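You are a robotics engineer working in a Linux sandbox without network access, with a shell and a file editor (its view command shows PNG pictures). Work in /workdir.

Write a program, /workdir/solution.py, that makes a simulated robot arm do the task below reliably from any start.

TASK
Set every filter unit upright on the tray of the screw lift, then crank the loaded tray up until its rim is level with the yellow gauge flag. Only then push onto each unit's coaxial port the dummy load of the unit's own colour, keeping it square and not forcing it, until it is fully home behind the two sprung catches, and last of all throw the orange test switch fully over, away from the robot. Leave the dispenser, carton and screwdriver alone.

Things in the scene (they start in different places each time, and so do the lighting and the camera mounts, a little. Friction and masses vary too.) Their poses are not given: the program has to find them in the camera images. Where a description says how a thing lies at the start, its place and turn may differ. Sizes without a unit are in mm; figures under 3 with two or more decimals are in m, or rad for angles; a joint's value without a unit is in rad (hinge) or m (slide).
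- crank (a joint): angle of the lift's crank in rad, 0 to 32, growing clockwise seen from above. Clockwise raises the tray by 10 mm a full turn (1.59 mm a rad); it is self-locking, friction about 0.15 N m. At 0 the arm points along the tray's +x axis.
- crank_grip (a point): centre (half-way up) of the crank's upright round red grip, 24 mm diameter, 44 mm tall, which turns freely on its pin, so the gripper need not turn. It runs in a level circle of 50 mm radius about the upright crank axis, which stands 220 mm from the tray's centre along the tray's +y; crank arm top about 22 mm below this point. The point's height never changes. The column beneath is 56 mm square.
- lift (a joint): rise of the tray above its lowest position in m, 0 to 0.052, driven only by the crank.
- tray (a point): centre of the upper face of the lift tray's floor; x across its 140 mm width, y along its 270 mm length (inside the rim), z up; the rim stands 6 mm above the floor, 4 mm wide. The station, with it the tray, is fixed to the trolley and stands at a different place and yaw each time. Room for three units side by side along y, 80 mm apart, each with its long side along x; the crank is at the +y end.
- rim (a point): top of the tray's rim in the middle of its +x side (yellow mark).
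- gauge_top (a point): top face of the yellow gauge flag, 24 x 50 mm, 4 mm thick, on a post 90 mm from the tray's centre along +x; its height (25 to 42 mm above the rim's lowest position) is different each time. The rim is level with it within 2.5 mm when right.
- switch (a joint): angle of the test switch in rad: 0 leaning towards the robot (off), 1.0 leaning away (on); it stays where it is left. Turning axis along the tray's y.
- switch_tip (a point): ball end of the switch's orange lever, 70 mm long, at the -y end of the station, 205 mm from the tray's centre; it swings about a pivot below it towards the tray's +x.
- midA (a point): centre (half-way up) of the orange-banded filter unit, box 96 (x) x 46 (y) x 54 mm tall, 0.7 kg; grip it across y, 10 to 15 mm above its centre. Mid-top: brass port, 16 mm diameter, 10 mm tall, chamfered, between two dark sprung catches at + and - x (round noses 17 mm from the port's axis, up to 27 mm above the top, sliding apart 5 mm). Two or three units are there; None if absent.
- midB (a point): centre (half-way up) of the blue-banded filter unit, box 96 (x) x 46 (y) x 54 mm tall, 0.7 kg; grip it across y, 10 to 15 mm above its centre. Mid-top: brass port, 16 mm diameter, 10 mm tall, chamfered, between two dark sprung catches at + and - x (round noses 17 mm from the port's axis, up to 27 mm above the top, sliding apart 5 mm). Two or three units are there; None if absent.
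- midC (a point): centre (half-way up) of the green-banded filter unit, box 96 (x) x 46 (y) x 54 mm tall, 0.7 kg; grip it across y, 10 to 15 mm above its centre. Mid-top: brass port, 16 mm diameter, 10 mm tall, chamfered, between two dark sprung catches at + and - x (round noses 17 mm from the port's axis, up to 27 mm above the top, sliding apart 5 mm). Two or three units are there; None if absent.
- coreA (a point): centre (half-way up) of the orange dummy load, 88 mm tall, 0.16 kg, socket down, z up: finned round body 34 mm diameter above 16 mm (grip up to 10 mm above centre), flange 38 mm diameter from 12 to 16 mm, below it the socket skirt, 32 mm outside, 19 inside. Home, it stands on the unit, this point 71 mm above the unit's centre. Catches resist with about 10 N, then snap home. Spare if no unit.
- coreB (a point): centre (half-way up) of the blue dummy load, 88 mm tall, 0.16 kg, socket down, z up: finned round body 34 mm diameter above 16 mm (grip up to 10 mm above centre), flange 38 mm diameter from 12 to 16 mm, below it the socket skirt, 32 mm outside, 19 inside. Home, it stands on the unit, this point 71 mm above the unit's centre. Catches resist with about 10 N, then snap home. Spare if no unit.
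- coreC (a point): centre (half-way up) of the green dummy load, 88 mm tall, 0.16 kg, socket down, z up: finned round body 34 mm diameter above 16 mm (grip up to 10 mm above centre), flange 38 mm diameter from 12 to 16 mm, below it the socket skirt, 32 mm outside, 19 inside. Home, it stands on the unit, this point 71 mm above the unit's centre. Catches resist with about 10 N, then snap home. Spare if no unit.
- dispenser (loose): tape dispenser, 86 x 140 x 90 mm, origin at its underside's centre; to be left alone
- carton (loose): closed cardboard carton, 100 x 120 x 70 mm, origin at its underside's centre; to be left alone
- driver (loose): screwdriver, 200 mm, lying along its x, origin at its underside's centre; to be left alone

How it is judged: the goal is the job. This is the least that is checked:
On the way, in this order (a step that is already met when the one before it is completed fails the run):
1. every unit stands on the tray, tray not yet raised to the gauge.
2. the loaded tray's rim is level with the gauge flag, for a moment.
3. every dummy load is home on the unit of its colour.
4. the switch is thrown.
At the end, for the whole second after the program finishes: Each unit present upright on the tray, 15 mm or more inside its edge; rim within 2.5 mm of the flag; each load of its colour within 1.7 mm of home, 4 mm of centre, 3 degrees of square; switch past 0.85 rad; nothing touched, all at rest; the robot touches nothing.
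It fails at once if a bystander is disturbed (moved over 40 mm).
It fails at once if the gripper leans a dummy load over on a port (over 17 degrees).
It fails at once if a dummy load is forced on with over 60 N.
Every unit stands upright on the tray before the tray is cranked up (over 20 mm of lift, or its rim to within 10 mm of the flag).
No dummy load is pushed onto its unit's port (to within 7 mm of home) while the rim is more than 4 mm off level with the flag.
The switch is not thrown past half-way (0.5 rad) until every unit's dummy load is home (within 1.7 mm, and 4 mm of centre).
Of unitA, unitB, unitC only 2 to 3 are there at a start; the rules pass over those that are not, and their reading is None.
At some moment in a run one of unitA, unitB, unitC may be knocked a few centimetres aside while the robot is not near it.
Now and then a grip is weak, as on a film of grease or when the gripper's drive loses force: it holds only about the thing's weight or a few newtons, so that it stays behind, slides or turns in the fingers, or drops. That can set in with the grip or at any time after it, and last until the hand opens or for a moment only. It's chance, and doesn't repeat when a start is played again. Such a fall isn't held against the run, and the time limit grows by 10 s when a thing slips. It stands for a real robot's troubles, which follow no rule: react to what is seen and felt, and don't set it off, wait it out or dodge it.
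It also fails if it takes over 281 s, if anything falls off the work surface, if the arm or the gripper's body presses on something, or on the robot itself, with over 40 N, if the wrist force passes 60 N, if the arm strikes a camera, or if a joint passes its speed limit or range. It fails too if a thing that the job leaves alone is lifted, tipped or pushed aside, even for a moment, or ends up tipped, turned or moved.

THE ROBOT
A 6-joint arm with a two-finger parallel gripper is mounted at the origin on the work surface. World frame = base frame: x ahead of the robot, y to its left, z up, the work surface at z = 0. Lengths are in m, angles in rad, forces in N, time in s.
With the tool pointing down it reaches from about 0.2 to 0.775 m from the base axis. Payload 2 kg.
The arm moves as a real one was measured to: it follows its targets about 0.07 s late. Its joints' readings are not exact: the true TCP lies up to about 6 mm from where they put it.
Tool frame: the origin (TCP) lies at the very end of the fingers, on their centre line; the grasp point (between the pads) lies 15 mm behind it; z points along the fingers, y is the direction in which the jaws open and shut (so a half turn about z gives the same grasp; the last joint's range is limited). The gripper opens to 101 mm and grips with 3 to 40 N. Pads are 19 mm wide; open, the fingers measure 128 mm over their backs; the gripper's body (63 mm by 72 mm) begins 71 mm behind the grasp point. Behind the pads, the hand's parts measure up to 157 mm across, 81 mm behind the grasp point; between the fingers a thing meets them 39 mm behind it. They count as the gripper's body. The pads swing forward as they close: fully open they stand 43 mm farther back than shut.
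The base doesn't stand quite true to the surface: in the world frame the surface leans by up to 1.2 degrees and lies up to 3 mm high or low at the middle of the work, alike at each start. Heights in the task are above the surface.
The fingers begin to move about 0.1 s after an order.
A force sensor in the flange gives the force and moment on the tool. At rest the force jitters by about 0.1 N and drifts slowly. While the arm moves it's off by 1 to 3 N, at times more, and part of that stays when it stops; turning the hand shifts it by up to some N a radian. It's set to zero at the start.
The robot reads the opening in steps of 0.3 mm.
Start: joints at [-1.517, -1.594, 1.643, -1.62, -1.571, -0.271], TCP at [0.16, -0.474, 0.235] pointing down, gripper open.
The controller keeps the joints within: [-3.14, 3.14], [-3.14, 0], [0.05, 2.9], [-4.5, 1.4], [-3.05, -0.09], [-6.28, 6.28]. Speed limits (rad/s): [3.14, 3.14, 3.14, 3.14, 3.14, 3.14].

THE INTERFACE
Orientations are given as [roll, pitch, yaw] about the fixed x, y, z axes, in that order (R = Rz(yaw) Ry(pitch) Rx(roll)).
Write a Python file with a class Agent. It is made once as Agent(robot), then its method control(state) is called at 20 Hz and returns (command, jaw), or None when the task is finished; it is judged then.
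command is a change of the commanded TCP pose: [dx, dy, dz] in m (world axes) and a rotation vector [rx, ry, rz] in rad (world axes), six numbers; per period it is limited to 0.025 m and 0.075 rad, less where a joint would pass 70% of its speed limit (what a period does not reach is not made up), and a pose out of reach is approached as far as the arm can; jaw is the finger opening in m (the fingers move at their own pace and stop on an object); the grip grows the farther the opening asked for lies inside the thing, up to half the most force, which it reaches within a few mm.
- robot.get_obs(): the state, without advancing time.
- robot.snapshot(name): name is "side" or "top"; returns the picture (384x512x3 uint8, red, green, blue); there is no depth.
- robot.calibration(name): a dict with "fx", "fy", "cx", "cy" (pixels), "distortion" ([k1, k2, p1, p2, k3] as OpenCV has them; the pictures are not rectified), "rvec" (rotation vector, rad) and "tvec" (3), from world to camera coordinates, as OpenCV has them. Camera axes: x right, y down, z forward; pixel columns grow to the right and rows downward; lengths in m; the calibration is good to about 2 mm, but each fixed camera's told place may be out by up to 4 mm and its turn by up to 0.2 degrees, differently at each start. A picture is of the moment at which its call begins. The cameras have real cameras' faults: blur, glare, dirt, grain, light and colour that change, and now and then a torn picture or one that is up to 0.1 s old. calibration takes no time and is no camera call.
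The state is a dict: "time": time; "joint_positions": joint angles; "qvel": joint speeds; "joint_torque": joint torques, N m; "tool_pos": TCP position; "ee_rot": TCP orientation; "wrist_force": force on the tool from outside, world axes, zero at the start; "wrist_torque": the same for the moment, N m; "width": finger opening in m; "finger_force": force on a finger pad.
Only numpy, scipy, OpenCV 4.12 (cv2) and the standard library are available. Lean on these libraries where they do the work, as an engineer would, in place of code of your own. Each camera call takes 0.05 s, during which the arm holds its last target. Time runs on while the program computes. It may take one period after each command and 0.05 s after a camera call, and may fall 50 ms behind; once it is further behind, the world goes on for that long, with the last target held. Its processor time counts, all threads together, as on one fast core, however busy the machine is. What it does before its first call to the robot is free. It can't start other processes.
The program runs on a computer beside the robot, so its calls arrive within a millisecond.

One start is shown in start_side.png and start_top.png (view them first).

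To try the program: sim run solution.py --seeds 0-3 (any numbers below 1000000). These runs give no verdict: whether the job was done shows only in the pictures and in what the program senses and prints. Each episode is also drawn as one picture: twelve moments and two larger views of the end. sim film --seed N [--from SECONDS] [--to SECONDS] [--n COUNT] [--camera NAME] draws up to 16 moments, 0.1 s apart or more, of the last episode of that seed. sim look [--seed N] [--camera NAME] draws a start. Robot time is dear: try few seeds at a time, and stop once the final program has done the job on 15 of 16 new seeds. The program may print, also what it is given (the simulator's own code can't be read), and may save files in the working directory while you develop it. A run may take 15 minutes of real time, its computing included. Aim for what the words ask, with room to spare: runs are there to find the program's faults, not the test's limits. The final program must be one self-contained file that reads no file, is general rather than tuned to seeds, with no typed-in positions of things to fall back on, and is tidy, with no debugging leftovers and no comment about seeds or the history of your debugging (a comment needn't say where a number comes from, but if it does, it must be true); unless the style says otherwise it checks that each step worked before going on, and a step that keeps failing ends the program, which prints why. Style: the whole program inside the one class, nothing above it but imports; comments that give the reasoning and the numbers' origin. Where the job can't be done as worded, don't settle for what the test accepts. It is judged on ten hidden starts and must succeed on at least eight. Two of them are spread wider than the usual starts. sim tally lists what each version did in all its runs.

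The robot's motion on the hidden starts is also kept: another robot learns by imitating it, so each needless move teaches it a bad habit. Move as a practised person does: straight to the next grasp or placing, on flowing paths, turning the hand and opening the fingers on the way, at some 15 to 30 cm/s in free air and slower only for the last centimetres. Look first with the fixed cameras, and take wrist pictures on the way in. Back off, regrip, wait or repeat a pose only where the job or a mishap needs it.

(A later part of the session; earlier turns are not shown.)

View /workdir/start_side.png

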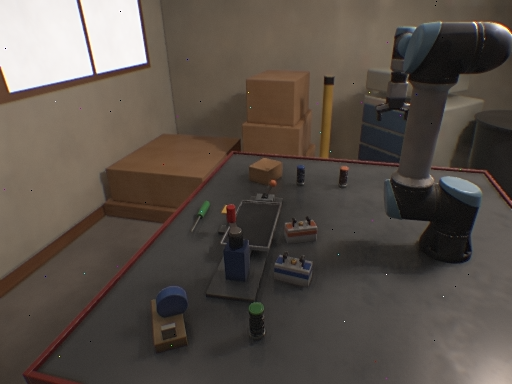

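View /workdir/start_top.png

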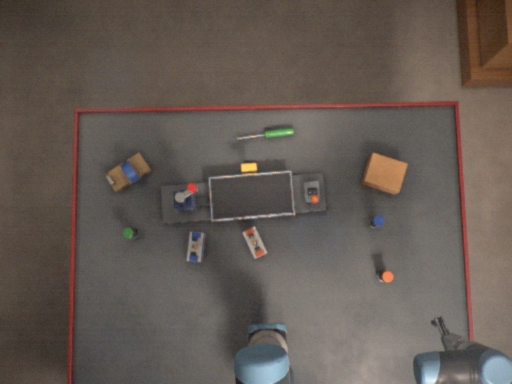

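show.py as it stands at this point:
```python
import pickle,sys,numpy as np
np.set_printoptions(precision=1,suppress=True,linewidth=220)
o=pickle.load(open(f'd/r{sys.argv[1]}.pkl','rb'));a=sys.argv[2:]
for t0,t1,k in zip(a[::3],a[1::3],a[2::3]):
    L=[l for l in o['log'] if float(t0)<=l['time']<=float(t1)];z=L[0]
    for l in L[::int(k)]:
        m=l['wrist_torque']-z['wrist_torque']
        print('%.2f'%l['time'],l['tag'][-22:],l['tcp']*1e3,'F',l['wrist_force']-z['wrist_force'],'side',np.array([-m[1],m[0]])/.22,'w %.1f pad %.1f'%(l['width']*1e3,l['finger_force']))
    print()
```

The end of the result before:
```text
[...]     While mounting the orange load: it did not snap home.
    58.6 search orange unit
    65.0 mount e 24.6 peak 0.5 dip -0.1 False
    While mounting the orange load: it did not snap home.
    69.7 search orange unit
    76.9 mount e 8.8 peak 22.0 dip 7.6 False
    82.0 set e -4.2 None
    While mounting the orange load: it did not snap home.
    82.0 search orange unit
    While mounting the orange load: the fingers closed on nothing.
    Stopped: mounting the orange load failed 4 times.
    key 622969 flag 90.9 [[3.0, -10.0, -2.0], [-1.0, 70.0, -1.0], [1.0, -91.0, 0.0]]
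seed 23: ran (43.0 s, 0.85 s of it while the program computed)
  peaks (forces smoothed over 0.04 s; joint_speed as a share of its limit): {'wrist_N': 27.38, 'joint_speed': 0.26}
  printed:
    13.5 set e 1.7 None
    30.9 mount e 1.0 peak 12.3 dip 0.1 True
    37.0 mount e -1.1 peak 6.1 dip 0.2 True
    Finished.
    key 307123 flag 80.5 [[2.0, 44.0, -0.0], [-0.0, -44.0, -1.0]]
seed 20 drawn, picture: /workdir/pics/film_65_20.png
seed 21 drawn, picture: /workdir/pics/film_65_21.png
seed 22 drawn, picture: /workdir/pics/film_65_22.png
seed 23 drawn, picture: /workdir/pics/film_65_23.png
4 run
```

```bash
cd /workdir && python3 show.py 869759 26.5 29 2 31.5 37 2 43.5 46.2 2; python3 show.py 622969 48.5 54.5 2 63.5 65.2 2 74.5 77.2 2
```

View /workdir/pics/film_65_21.png

View /workdir/pics/film_65_22.png

```text
26.51 unt_load/travel/follow [600.3  73.2 209.4] F [0. 0. 0.] side [-0.  0.] w 33.8 pad 18.9
26.61 unt_load/travel/follow [601.7  71.2 202.1] F [0.3 0.7 0.1] side [-0.7  1. ] w 33.8 pad 18.9
26.71 mount_load/press [601.6  71.3 196.9] F [-1.4  0.8 -0.4] side [-0.8  1. ] w 33.8 pad 18.9
26.81 mount_load/press [601.7  71.3 194.1] F [-0.1  0.7  0.9] side [-0.9  1.1] w 33.8 pad 18.9
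26.91 mount_load/press [601.7  71.4 191.7] F [-0.5  0.9  0.7] side [-0.9  1.1] w 33.8 pad 18.9
27.01 mount_load/press [601.7  71.4 189.2] F [-1.1  1.1  0.4] side [-0.8  1.1] w 33.8 pad 18.9
27.11 mount_load/press [601.6  71.4 186.7] F [-0.9  0.8  1.1] side [-0.8  1.1] w 33.8 pad 18.9
27.21 mount_load/press [601.6  71.4 184.2] F [-0.2  0.4  1.1] side [-0.9  1.2] w 33.8 pad 18.9
27.31 mount_load/press [601.6  71.4 181.7] F [-0.9  0.1  0.6] side [-0.8  1.1] w 33.8 pad 18.9
27.41 mount_load/press [601.6  71.4 179.3] F [-2.8 -1.3  5.7] side [-3.8 -0.8] w 33.8 pad 17.3
27.51 mount_load/press [601.6  71.3 177.2] F [-1.6  0.1  6. ] side [-1.9  1.3] w 33.5 pad 17.2
27.61 mount_load/press [601.3  71.3 174.7] F [-1.4  0.1  2.8] side [-1.4  1.1] w 33.5 pad 17.6
27.71 mount_load/press [601.2  71.3 172.1] F [-1.3  0.4  3.4] side [-1.2  1.2] w 33.5 pad 17.7
27.81 mount_load/press [601.   71.4 169.5] F [-0.8  0.9  0.9] side [-1.1  1.1] w 33.5 pad 18.2
27.91 mount_load/press [600.9  71.4 166.8] F [-1.3  0.5  2.2] side [-1.   1.1] w 33.5 pad 18.6
28.01 mount_load/press [601.4  70.8 165.5] F [-5.1 -3.8 20.9] side [-6.7 -6.2] w 33.5 pad 16.1
28.11 mount_load/press [601.8  70.6 164.9] F [-4.8 -4.4 24.9] side [-6.3 -7.2] w 33.5 pad 16.0
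28.21 mount_load/press [602.   70.5 164.4] F [-3.6 -4.2 25.2] side [-5.5 -7.2] w 33.5 pad 16.0
28.31 mount_load/press [602.1  70.5 163.7] F [-3.1 -4.2 25.8] side [-4.9 -7.2] w 33.5 pad 16.0
28.41 mount_load/press [602.1  70.5 163. ] F [-3.1 -4.3 25.2] side [-4.5 -7.3] w 33.5 pad 16.0
28.51 mount_load/press [602.1  70.4 162.2] F [-3.3 -4.6 25.5] side [-4.5 -7.6] w 33.5 pad 15.9
28.61 mount_load/press [602.2  70.4 161.6] F [-3.1 -5.6 26.8] side [-4.6 -8. ] w 33.5 pad 15.6
28.71 mount_load/release [601.3  71.  163.1] F [ 1.4 -0.5 -0.7] side [2.1 0.3] w 33.2 pad 18.1
28.86 oad/pick/travel/follow [601.   71.4 163.8] F [-0.1  0.2  1.5] side [-0.8  1.1] w 44.7 pad 0.0
28.96 oad/pick/travel/follow [600.8  71.4 164.3] F [-0.2  0.3  0.5] side [-0.8  1.1] w 50.1 pad 0.0

31.51 oad/pick/travel/follow [ 483.4 -423.2   92.5] F [0. 0. 0.] side [-0.  0.] w 60.9 pad 0.0
31.61 oad/pick/travel/follow [ 483.3 -423.3   75.6] F [-0.1  0.5 -0.7] side [0.1 0.4] w 60.9 pad 0.0
31.71 oad/pick/travel/follow [ 483.3 -423.1   59.5] F [-0.   0.8 -0.7] side [0.  0.4] w 60.9 pad 0.0
31.81 oad/pick/travel/follow [ 483.3 -423.    47.1] F [ 1.1  0.3 -0.7] side [0.  0.3] w 60.9 pad 0.0
31.91 oad/pick/travel/follow [ 483.3 -423.    39.6] F [ 0.2  0.5 -0.3] side [0.  0.4] w 60.9 pad 0.0
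32.01 oad/pick/travel/follow [ 483.3 -423.    36. ] F [-0.6  0.3 -0.8] side [0.2 0.3] w 60.9 pad 0.0
32.11 mount_load/pick/close [ 483.3 -423.1   35. ] F [ 0.4  0.2 -0.7] side [0.  0.3] w 60.9 pad 0.0
32.26 mount_load/pick/close [ 483.4 -423.1   35. ] F [ 0.5  0.1 -0.4] side [0.1 0.4] w 49.8 pad 0.0
32.36 mount_load/pick/close [ 483.4 -423.1   35. ] F [ 0.3  0.1 -0.4] side [0.1 0.3] w 37.0 pad 0.0
32.46 mount_load/pick/close [ 483.5 -423.    35.1] F [0.3 2.3 2.3] side [-0.1  3.6] w 33.5 pad 20.1
32.56 unt_load/travel/follow [ 483.5 -422.9   35.2] F [0.5 2.2 1.3] side [0.  3.1] w 33.5 pad 20.0
32.66 unt_load/travel/follow [ 483.2 -422.9   36.8] F [ 1.   0.6 -3.1] side [-0.1  0.3] w 33.5 pad 19.5
32.76 unt_load/travel/follow [ 483.1 -422.7   45.6] F [ 0.9 -0.4 -3.2] side [0.1 0.5] w 33.5 pad 19.5
32.86 unt_load/travel/follow [ 483.2 -422.8   62.5] F [ 0.3  0.2 -3. ] side [0.1 0.3] w 33.5 pad 19.5
32.96 unt_load/travel/follow [ 483.7 -421.7   82. ] F [-0.5 -0.3 -1.8] side [-0.1 -0.5] w 33.5 pad 19.5
33.06 unt_load/travel/follow [ 486.  -413.2   98.6] F [-0.1 -1.3 -2.1] side [-0.3 -1. ] w 33.5 pad 19.5
33.16 unt_load/travel/follow [ 491.2 -393.7  110.7] F [ 0.2 -0.6 -0.5] side [-0.  -0.3] w 33.5 pad 19.5
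33.26 unt_load/travel/follow [ 497.9 -368.8  120.6] F [ 0.7  1.1 -2.4] side [0.1 0.3] w 33.5 pad 19.5
33.36 unt_load/travel/follow [ 504.7 -343.4  130.3] F [ 1.   0.7 -1.9] side [0.1 0.4] w 33.5 pad 19.5
33.46 unt_load/travel/follow [ 511.6 -318.   140.1] F [-0.4 -0.8 -2.3] side [0.2 0.4] w 33.5 pad 19.5
33.56 unt_load/travel/follow [ 518.3 -292.6  149.7] F [ 0.3  0.2 -2.4] side [0.1 0.3] w 33.5 pad 19.5
33.66 unt_load/travel/follow [ 525.1 -267.2  159.4] F [ 1.3 -0.8 -2.8] side [0.1 0.3] w 33.5 pad 19.5
33.76 unt_load/travel/follow [ 532.  -241.7  168.5] F [ 1.  -0.5 -2.3] side [0.1 0.3] w 33.5 pad 19.5
33.86 unt_load/travel/follow [ 538.9 -215.8  176.7] F [ 0.1  0.  -2.8] side [0.2 0.3] w 33.5 pad 19.5
33.96 unt_load/travel/follow [ 545.8 -189.8  184.2] F [-0.8  0.6 -2.5] side [0.2 0.2] w 33.5 pad 19.5
34.06 unt_load/travel/follow [ 552.8 -163.7  191.5] F [ 0.2  1.9 -1.8] side [0.  0.3] w 33.5 pad 19.5
34.16 unt_load/travel/follow [ 559.8 -137.6  198.9] F [ 0.   0.7 -2.8] side [-0.   0.4] w 33.5 pad 19.5
34.31 unt_load/travel/follow [ 566.8 -110.9  206.2] F [-0.2 -2.8 -4.4] side [-0.2 -0.9] w 33.5 pad 19.5
34.41 unt_load/travel/follow [573.8 -85.5 212.8] F [-0.3 -0.3 -3.1] side [0.2 0.1] w 33.5 pad 19.5
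34.51 unt_load/travel/follow [580.9 -59.  216.9] F [ 0.  -0.2 -2.5] side [0.3 0.5] w 33.5 pad 19.5
34.61 unt_load/travel/follow [587.3 -35.3 216.6] F [ 0.3  1.7 -1.5] side [0.3 1.6] w 33.5 pad 19.5
34.71 unt_load/travel/follow [590.9 -21.2 211. ] F [ 0.6  1.9 -1.6] side [0.4 1.7] w 33.5 pad 19.5
34.81 unt_load/travel/follow [591.8 -17.5 203.5] F [ 0.8  0.6 -2.2] side [0.1 0.6] w 33.5 pad 19.5
34.91 mount_load/press [591.8 -17.4 197.7] F [-1.1  0.  -2.2] side [0.1 0.3] w 33.5 pad 19.5
35.01 mount_load/press [591.8 -17.5 194.1] F [-0.1  0.6 -2. ] side [0.1 0.3] w 33.5 pad 19.5
35.11 mount_load/press [591.8 -17.6 191.7] F [-0.1 -0.3 -2. ] side [0.1 0.3] w 33.5 pad 19.5
35.21 mount_load/press [591.8 -17.6 189.2] F [ 0.1  0.2 -2.2] side [0.1 0.3] w 33.5 pad 19.5
35.31 mount_load/press [591.8 -17.6 186.7] F [ 0.7  0.5 -1.9] side [-0.1  0.3] w 33.5 pad 19.5
35.41 mount_load/press [591.8 -17.6 184.2] F [ 0.6  0.5 -2.2] side [-0.1  0.3] w 33.5 pad 19.5
35.51 mount_load/press [591.7 -17.6 181.7] F [-0.3  0.9 -1.6] side [0.1 0.3] w 33.5 pad 19.5
35.61 mount_load/press [591.9 -17.7 179.6] F [-2.1  0.6  8.8] side [-2.2  1. ] w 33.5 pad 20.2
35.71 mount_load/press [592.1 -17.4 178.1] F [-3.6  3.4 13.2] side [-3.5  4.5] w 33.5 pad 18.7
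35.81 mount_load/press [592.  -17.4 176.6] F [-4.1  3.1 13.4] side [-4.8  3.8] w 33.5 pad 18.7
35.91 mount_load/press [591.9 -17.4 175.2] F [-4.8  3.3 14. ] side [-6.2  3.7] w 33.5 pad 18.7
36.01 mount_load/press [591.9 -17.4 174.1] F [-9.5  4.2 23.2] side [-12.7   5. ] w 33.5 pad 19.5
36.11 mount_load/follow [591.8 -17.4 174. ] F [-7.   3.1 13.7] side [-8.9  3.8] w 33.5 pad 18.9
36.21 mount_load/follow [591.2 -17.4 176.1] F [-3.2  1.4 -2.4] side [-5.7  1.4] w 33.2 pad 18.6
36.31 mount_load/follow [591.1 -17.4 177. ] F [-2.1  0.6 -3.8] side [-3.8  0.8] w 33.2 pad 18.8
36.41 mount_load/follow [591.  -17.4 180.3] F [-2.8  1.2 -4. ] side [-3.9  0.8] w 33.2 pad 18.8
36.51 mount_load/follow [591.2 -17.5 185.1] F [-1.9  0.5 -2.3] side [-2.9  0.6] w 33.2 pad 18.9
36.61 mount_load/follow [591.5 -17.5 190.4] F [ 0.2  1.1 -2.2] side [0.1 0.3] w 33.2 pad 18.9
36.71 mount_load/follow [591.5 -17.6 195.2] F [-0.   0.2 -2.5] side [0.1 0.3] w 33.2 pad 18.9
36.81 mount_load/follow [591.6 -17.6 199.1] F [-0.1  0.4 -2.1] side [0.  0.2] w 33.2 pad 18.9
36.91 set_down/travel/follow [591.6 -17.5 200.7] F [ 0.8  0.5 -2.6] side [-0.   0.2] w 33.2 pad 18.9

43.51 unt_load/travel/follow [ 517.9 -293.2  149.5] F [0. 0. 0.] side [-0.  0.] w 33.2 pad 19.0
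43.61 unt_load/travel/follow [ 524.9 -267.8  159.1] F [1.3 0.3 0.1] side [-0.  -0.1] w 33.2 pad 19.0
43.71 unt_load/travel/follow [ 531.9 -242.4  168.3] F [-0.6 -0.4 -0.4] side [-0.  -0.1] w 33.2 pad 19.0
43.81 unt_load/travel/follow [ 539.  -216.6  176.5] F [-0.6 -0.6 -0.3] side [ 0.  -0.1] w 33.2 pad 19.0
43.91 unt_load/travel/follow [ 546.2 -190.6  183.9] F [-0.2 -0.9  0.4] side [ 0.1 -0.1] w 33.2 pad 19.0
44.01 unt_load/travel/follow [ 553.3 -164.5  191.2] F [ 1.5 -0.2  0.9] side [-0. -0.] w 33.2 pad 19.0
44.11 unt_load/travel/follow [ 560.5 -138.4  198.5] F [0.1 0.4 0. ] side [ 0.  -0.1] w 33.2 pad 19.0
44.26 unt_load/travel/follow [ 567.7 -111.8  205.8] F [-0.  -2.4 -1.1] side [-0.5 -1.2] w 33.2 pad 19.0
44.36 unt_load/travel/follow [574.9 -86.4 212.5] F [ 0.8 -0.1 -0.5] side [-0.  -0.2] w 33.2 pad 19.0
44.46 unt_load/travel/follow [582.2 -60.  216.8] F [ 0.5  0.4 -0.1] side [0.  0.1] w 33.2 pad 19.0
44.56 unt_load/travel/follow [588.8 -35.9 216.8] F [1.6 1.1 1.5] side [0.2 1.1] w 33.2 pad 19.0
44.66 unt_load/travel/follow [592.7 -21.1 211.5] F [1.1 1.9 0.6] side [0.1 1.3] w 33.2 pad 19.0
44.76 unt_load/travel/follow [593.7 -17.  204. ] F [0.4 0.7 0. ] side [-0.   0.3] w 33.2 pad 19.0
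44.86 mount_load/press [593.8 -16.8 198. ] F [-0.1 -0.2  0.4] side [-0.1  0. ] w 33.2 pad 19.0
44.96 mount_load/press [593.8 -16.9 194.4] F [0.7 0.1 0.3] side [-0.1 -0.1] w 33.2 pad 19.0
45.06 mount_load/press [593.9 -17.1 192.2] F [-0.9 -0.3  5.5] side [-1.6 -0.1] w 33.2 pad 19.6
45.16 mount_load/press [593.9 -17.1 189.8] F [-1.  -1.   5.5] side [-1.6 -0. ] w 33.2 pad 20.3
45.26 mount_load/press [594.  -17.1 187.7] F [-1.2 -0.6 16.4] side [-1.8  0.7] w 33.2 pad 21.4
45.36 mount_load/press [594.5 -17.2 187. ] F [-2.3  0.8 23.7] side [-1.9  1.4] w 33.2 pad 22.0
45.46 mount_load/press [594.6 -17.2 186.3] F [-3.   1.2 25.2] side [-2.8  1.2] w 33.2 pad 22.0
45.56 mount_load/press [594.6 -17.2 185.7] F [-3.8  1.5 25.6] side [-3.4  1.3] w 33.2 pad 21.8
45.66 mount_load/follow [594.5 -17.2 185.6] F [-3.7  0.8 18.6] side [-4.1  0.9] w 33.2 pad 21.3
45.76 mount_load/follow [593.5 -17.  187.9] F [1.3 0.2 1.8] side [-1.   0.1] w 33.2 pad 19.7
45.86 mount_load/follow [593.4 -17.  188.8] F [ 1.7 -0.1 -0.6] side [-0.2 -0.1] w 33.2 pad 19.6
45.96 mount_load/follow [593.4 -17.  192. ] F [ 0.2  0.9 -0.1] side [ 0.  -0.2] w 33.2 pad 19.6
46.06 mount_load/follow [593.4 -17.  196.8] F [ 0.6  0.2 -0.3] side [ 0.  -0.1] w 33.2 pad 19.6
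46.16 mount_load/follow [593.4 -17.  201.9] F [0.3 0.4 0.1] side [-0.  -0.1] w 33.2 pad 19.6

48.54 mount_load/pick/close [ 457.5 -537.9   35.1] F [0. 0. 0.] side [-0.  0.] w 34.1 pad 17.8
48.64 unt_load/travel/follow [ 457.5 -537.9   35.1] F [ 0.1 -0.4 -0.6] side [ 0.1 -0.6] w 34.1 pad 17.7
48.74 unt_load/travel/follow [ 457.4 -537.9   35.5] F [ 0.3 -3.1 -5.1] side [ 0.6 -4.8] w 33.8 pad 18.0
48.84 unt_load/travel/follow [ 457.1 -537.8   40. ] F [ 0.6 -2.9 -6.6] side [ 0.3 -5.3] w 33.8 pad 18.0
48.94 unt_load/travel/follow [ 457.1 -537.8   53.2] F [-0.2 -3.3 -5.9] side [ 0.4 -5.3] w 33.8 pad 18.0
49.04 unt_load/travel/follow [ 457.3 -537.8   72.3] F [ 1.2 -4.2 -7. ] side [ 0.3 -5.7] w 33.8 pad 18.0
49.14 unt_load/travel/follow [ 458.6 -534.1   91.2] F [-0.3 -4.9 -5.6] side [-0.1 -6.6] w 33.8 pad 18.0
49.24 unt_load/travel/follow [ 462.9 -520.6  106.6] F [-0.2 -4.6 -5.7] side [-0.  -6.4] w 33.8 pad 18.0
49.34 unt_load/travel/follow [ 470.1 -498.6  119.2] F [ 0.  -4.  -5.9] side [ 0.4 -5.6] w 33.8 pad 18.0
49.44 unt_load/travel/follow [ 478.  -474.4  131.1] F [-0.7 -3.3 -7.1] side [ 0.3 -5.4] w 33.8 pad 18.0
49.54 unt_load/travel/follow [ 485.9 -450.2  142.9] F [-0.1 -2.7 -6.1] side [ 0.3 -5.3] w 33.8 pad 18.0
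49.64 unt_load/travel/follow [ 493.8 -426.1  154.8] F [ 0.1 -3.9 -6.1] side [ 0.4 -5.4] w 33.8 pad 18.0
49.74 unt_load/travel/follow [ 501.6 -402.   166.7] F [ 1.1 -4.5 -5.7] side [ 0.4 -5.4] w 33.8 pad 18.0
49.84 unt_load/travel/follow [ 509.4 -377.8  178.4] F [ 0.7 -4.2 -5. ] side [ 0.5 -5.3] w 33.8 pad 18.0
49.94 unt_load/travel/follow [ 517.3 -353.7  190.3] F [-0.4 -2.6 -4.7] side [ 0.4 -5.3] w 33.8 pad 18.0
50.04 unt_load/travel/follow [ 525.1 -329.5  202.1] F [ 1.4 -3.5 -5.6] side [ 0.4 -5.4] w 33.8 pad 18.0
50.14 unt_load/travel/follow [ 533.  -305.4  213.9] F [ 1.  -3.  -6.1] side [ 0.4 -5.3] w 33.8 pad 18.0
50.24 unt_load/travel/follow [ 540.8 -281.3  225.7] F [ 0.4 -3.9 -6.3] side [ 0.3 -5.3] w 33.8 pad 18.0
50.34 unt_load/travel/follow [ 548.6 -257.1  237.6] F [-0.  -3.6 -5.4] side [ 0.3 -5.4] w 33.8 pad 18.0
50.44 unt_load/travel/follow [ 556.5 -233.   249.4] F [-0.7 -3.4 -4.7] side [ 0.4 -5.2] w 33.8 pad 18.0
50.54 unt_load/travel/follow [ 564.3 -208.9  261.2] F [ 0.9 -3.7 -6.2] side [ 0.4 -5.4] w 33.8 pad 18.0
50.69 unt_load/travel/follow [ 572.2 -184.1  273. ] F [ 0.2 -5.7 -7.3] side [ 0.  -6.5] w 33.8 pad 18.0
50.79 unt_load/travel/follow [ 580.2 -160.4  283. ] F [ 0.9 -3.1 -4.6] side [ 0.4 -5.5] w 33.8 pad 18.0
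50.89 unt_load/travel/follow [ 588.5 -134.9  288.6] F [-0.1 -4.8 -4.9] side [ 0.4 -5.4] w 33.8 pad 18.0
50.99 unt_load/travel/follow [ 597.  -108.4  289.8] F [ 0.1 -4.1 -4.8] side [ 0.4 -5.3] w 33.8 pad 18.0
51.09 unt_load/travel/follow [605.6 -81.8 289.8] F [ 0.5 -4.2 -5.2] side [ 0.4 -5.4] w 33.8 pad 18.0
51.19 unt_load/travel/follow [614.1 -55.6 289.5] F [ 1.3 -3.2 -6.4] side [ 0.5 -4.9] w 33.8 pad 18.0
51.29 unt_load/travel/follow [621.2 -34.  286.4] F [ 1.4 -3.2 -4.7] side [ 0.8 -4. ] w 33.8 pad 18.0
51.39 unt_load/travel/follow [624.7 -23.3 276.1] F [ 1.  -2.8 -4.3] side [ 0.8 -4.3] w 33.8 pad 18.0
51.49 unt_load/travel/follow [625.2 -21.3 260.3] F [ 1.  -3.3 -3.2] side [ 0.5 -5.1] w 33.8 pad 18.0
51.59 unt_load/travel/follow [625.2 -21.4 243.3] F [ 0.7 -3.8 -4.6] side [ 0.5 -5.2] w 33.8 pad 18.0
51.69 unt_load/travel/follow [625.  -21.5 227.3] F [ 0.1 -3.7 -5.3] side [ 0.5 -5.2] w 33.8 pad 18.0
51.79 unt_load/travel/follow [624.9 -21.4 215.1] F [ 0.6 -3.9 -5.7] side [ 0.5 -5.3] w 33.8 pad 18.0
51.89 unt_load/travel/follow [625.  -21.5 207.7] F [ 0.  -4.  -4.8] side [ 0.4 -5.2] w 33.8 pad 18.0
51.99 mount_load/press [625.  -21.5 203. ] F [ 0.9 -3.2 -5.8] side [ 0.5 -5.3] w 33.8 pad 18.0
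52.09 mount_load/press [625.1 -21.5 200.3] F [ 0.5 -3.6 -5.3] side [ 0.4 -5.3] w 33.8 pad 18.0
52.19 mount_load/press [625.1 -21.5 197.9] F [ 0.3 -3.4 -4.8] side [ 0.4 -5.3] w 33.8 pad 18.0
52.29 mount_load/press [625.1 -21.5 195.4] F [ 0.2 -3.2 -5.1] side [ 0.4 -5.3] w 33.8 pad 18.0
52.39 mount_load/press [625.1 -21.5 192.9] F [ 0.8 -2.7 -4.4] side [ 0.6 -5.2] w 33.8 pad 18.0
52.49 mount_load/press [625.1 -21.5 190.4] F [ 1.4 -3.3 -4.1] side [ 0.6 -5.1] w 33.8 pad 18.0
52.59 mount_load/press [625.1 -21.5 187.9] F [-1.2 -2.   0.6] side [-2.2 -3.1] w 33.8 pad 16.9
52.69 mount_load/press [625.2 -20.9 186. ] F [-2.9 -0.2  6.4] side [-3.8 -0.4] w 33.5 pad 16.4
52.79 mount_load/press [624.9 -20.6 184.4] F [-3.6 -1.2  8.9] side [-5.  -1.7] w 33.5 pad 15.8
52.89 mount_load/press [624.8 -20.6 182.8] F [-4.6 -1.5  9.4] side [-6.1 -2.4] w 33.5 pad 15.8
52.99 mount_load/press [624.7 -20.6 181.5] F [-9.1 -1.2 16.8] side [-12.5  -1.9] w 33.5 pad 16.5
53.09 mount_load/press [624.7 -20.6 180.7] F [-9.9 -0.5 18. ] side [-12.9  -1.8] w 33.5 pad 16.6
53.19 mount_load/press [624.8 -20.6 180. ] F [-9.6 -0.8 18.8] side [-12.3  -1.6] w 33.5 pad 16.6
53.29 mount_load/press [624.9 -20.6 179.4] F [-8.  -0.7 18.7] side [-11.4  -1.5] w 33.5 pad 16.6
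53.39 mount_load/press [625.  -20.7 178.7] F [-7.3 -0.5 19.6] side [-10.6  -1.7] w 33.5 pad 16.5
53.49 mount_load/press [625.  -20.7 178. ] F [-7.5 -0.7 20.9] side [-10.9  -1.6] w 33.5 pad 16.5
53.59 mount_load/follow [624.9 -20.7 177.9] F [-4.5 -2.3  9. ] side [-6.2 -4. ] w 33.5 pad 15.5
53.69 mount_load/follow [624.1 -20.7 179.9] F [-1.6 -3.5 -6.6] side [-4.2 -5.4] w 33.2 pad 17.9
53.79 mount_load/follow [624.1 -20.7 180.9] F [-0.1 -3.8 -6.8] side [-2.5 -5.4] w 33.2 pad 18.0
53.89 mount_load/follow [624.1 -20.7 184.1] F [-2.  -3.3 -7.8] side [-3.1 -5.4] w 33.2 pad 18.0
53.99 mount_load/follow [624.3 -20.7 189.1] F [-0.1 -2.2 -5.7] side [ 0.4 -5.3] w 33.2 pad 18.1
54.09 mount_load/follow [624.5 -20.7 194.2] F [ 0.3 -2.9 -7.1] side [ 0.2 -5.5] w 33.2 pad 18.1
54.19 mount_load/follow [624.5 -20.7 199.1] F [ 1.2 -3.4 -6.3] side [ 0.3 -5.4] w 33.2 pad 18.1
54.29 mount_load/follow [624.5 -20.7 202.9] F [ 0.9 -3.9 -5.6] side [ 0.4 -5.4] w 33.2 pad 18.1
54.39 set_down/travel/follow [624.5 -20.7 204.6] F [ 0.5 -3.7 -6.1] side [ 0.3 -5.4] w 33.2 pad 18.1
54.49 set_down/travel/follow [624.4 -20.7 205.3] F [ 0.4 -4.1 -6.6] side [ 0.4 -5.4] w 33.2 pad 18.1

63.53 unt_load/travel/follow [621.  -44.1 288.7] F [0. 0. 0.] side [-0.  0.] w 33.2 pad 19.6
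63.63 unt_load/travel/follow [626.5 -27.5 282.4] F [ 1.1 -0.5  1.1] side [0.2 0.2] w 33.2 pad 19.6
63.73 unt_load/travel/follow [628.4 -21.9 268.8] F [ 0.  -0.   0.6] side [ 0.1 -0.4] w 33.2 pad 19.6
63.83 unt_load/travel/follow [628.4 -21.5 252. ] F [-0.3 -0.1  0.2] side [-0.1 -0.9] w 33.2 pad 19.6
63.93 unt_load/travel/follow [628.3 -21.6 235.2] F [ 0.7 -0.3 -0.5] side [-0.2 -0.9] w 33.2 pad 19.6
64.03 unt_load/travel/follow [628.2 -21.6 220.7] F [-0.5 -1.3 -0.8] side [-0.1 -0.9] w 33.2 pad 19.6
64.13 unt_load/travel/follow [628.2 -21.6 211. ] F [ 0.4 -1.  -0. ] side [-0.1 -0.9] w 33.2 pad 19.6
64.23 mount_load/press [628.2 -21.6 205.2] F [ 0.9 -0.9  0.1] side [-0.1 -0.9] w 33.2 pad 19.6
64.33 mount_load/press [628.2 -21.6 201.6] F [ 0.9 -1.3 -0.2] side [-0.1 -1. ] w 33.2 pad 19.6
64.43 mount_load/press [628.6 -21.7 199.8] F [-2.  -0.6 13.3] side [-2.2  0.1] w 33.2 pad 20.6
64.53 mount_load/press [629.1 -21.7 199. ] F [-2.9  0.1 22.2] side [-2.3  1. ] w 33.2 pad 21.4
64.63 mount_load/press [629.3 -21.8 198.5] F [-3.7 -0.4 24.9] side [-3.   0.3] w 33.2 pad 21.7
64.73 mount_load/press [629.3 -21.8 197.8] F [-3.5 -0.3 24.9] side [-3.8 -0.1] w 33.2 pad 21.6
64.83 mount_load/press [629.3 -21.9 197.1] F [-4.8 -0.5 24.8] side [-4.9 -0.4] w 33.2 pad 21.7
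64.93 mount_load/press [629.2 -21.9 196.4] F [-6.2 -0.5 26.2] side [-7.  -0.4] w 33.2 pad 21.8
65.03 mount_load/follow [628.4 -21.7 198.4] F [-4.  -1.   3.4] side [-5.5 -1.1] w 33.2 pad 19.9
65.13 mount_load/follow [628.3 -21.6 199.2] F [ 0.2 -1.1 -1. ] side [-0.1 -1. ] w 33.2 pad 19.7

74.52 unt_load/travel/follow [612.6 -69.  289.8] F [0. 0. 0.] side [-0.  0.] w 32.2 pad 18.3
74.62 unt_load/travel/follow [620.9 -44.2 288.7] F [ 0.6 -0.7  0.1] side [0.2 0.7] w 32.2 pad 18.3
74.72 unt_load/travel/follow [626.4 -27.5 282.4] F [0.7 0.7 0.9] side [0.3 1.3] w 32.2 pad 18.3
74.82 unt_load/travel/follow [628.3 -21.9 268.8] F [1.4 0.4 1.1] side [0.3 0.6] w 32.2 pad 18.3
74.92 unt_load/travel/follow [628.3 -21.5 252. ] F [ 1.2 -0.4  0.8] side [ 0.1 -0.1] w 32.2 pad 18.3
75.02 unt_load/travel/follow [628.2 -21.6 235.2] F [ 1.  -0.4  0.2] side [ 0.1 -0. ] w 32.2 pad 18.3
75.12 unt_load/travel/follow [628.1 -21.6 220.7] F [ 0.1 -0.5 -0.4] side [-0. -0.] w 32.2 pad 18.3
75.22 unt_load/travel/follow [628.1 -21.6 211. ] F [ 0.  -1.2 -1.6] side [-0.  -0.1] w 32.2 pad 18.3
75.32 mount_load/press [628.1 -21.6 205.2] F [ 0.7  0.2 -0.1] side [0. 0.] w 32.2 pad 18.3
75.42 mount_load/press [628.1 -21.6 201.6] F [ 0.5 -0.4 -0. ] side [ 0.1 -0. ] w 32.2 pad 18.3
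75.52 mount_load/press [628.5 -21.7 199.9] F [-1.8 -0.2 13.3] side [-2.2  0.8] w 32.2 pad 19.6
75.62 mount_load/press [628.9 -21.7 199. ] F [-2.8  0.8 21.4] side [-2.4  1.5] w 32.2 pad 20.4
75.72 mount_load/press [628.9 -21.8 198.2] F [-4.1  1.2 20.7] side [-4.   1.2] w 32.2 pad 18.7
75.82 mount_load/press [628.8 -21.8 197.2] F [-4.6  0.8 19.5] side [-5.8  1. ] w 32.2 pad 16.6
75.92 mount_load/press [628.6 -21.7 195.9] F [0.4 0.5 2.6] side [-0.2  1.2] w 31.9 pad 18.6
76.02 mount_load/press [628.3 -21.3 192.9] F [1.9 1.5 1.7] side [1.5 2.2] w 31.9 pad 17.6
76.12 mount_load/press [628.5 -21.1 190.3] F [1.  0.9 1.4] side [1.7 1.4] w 31.9 pad 17.8
76.22 mount_load/press [628.7 -20.9 187.7] F [ 1.8 -0.1  1. ] side [1.8 0.6] w 31.6 pad 17.8
76.32 mount_load/press [629.2 -21.  185.9] F [-1.7  0.6 13.3] side [-2.1  0.8] w 31.6 pad 18.1
76.42 mount_load/press [629.2 -21.  184.4] F [-3.9 -0.3 15.3] side [-5.2 -0.1] w 31.6 pad 15.2
76.52 mount_load/press [629.2 -21.1 183.2] F [-7.2  0.1 20.9] side [-9.2  0.2] w 31.6 pad 14.7
76.62 mount_load/press [629.2 -21.1 182.2] F [-7.2  0.5 21.2] side [-9.8  0.5] w 31.6 pad 13.8
76.72 mount_load/press [629.2 -21.1 181.5] F [-8.   0.7 22.6] side [-10.3   0.9] w 31.6 pad 12.7
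76.82 mount_load/press [629.3 -21.1 180.8] F [-8.4  1.1 24.5] side [-10.6   1.1] w 31.6 pad 11.5
76.92 mount_load/follow [629.2 -21.  180.7] F [-6.8 -0.  17.1] side [-8.3  0.5] w 31.6 pad 10.7
77.02 mount_load/follow [628.8 -20.9 183.2] F [-1.3 -0.8  2.5] side [-3.  -0.3] w 30.9 pad 17.0
77.12 mount_load/follow [628.7 -20.8 184. ] F [ 0.8 -0.5 -0.8] side [ 0.  -0.1] w 30.9 pad 16.9
```

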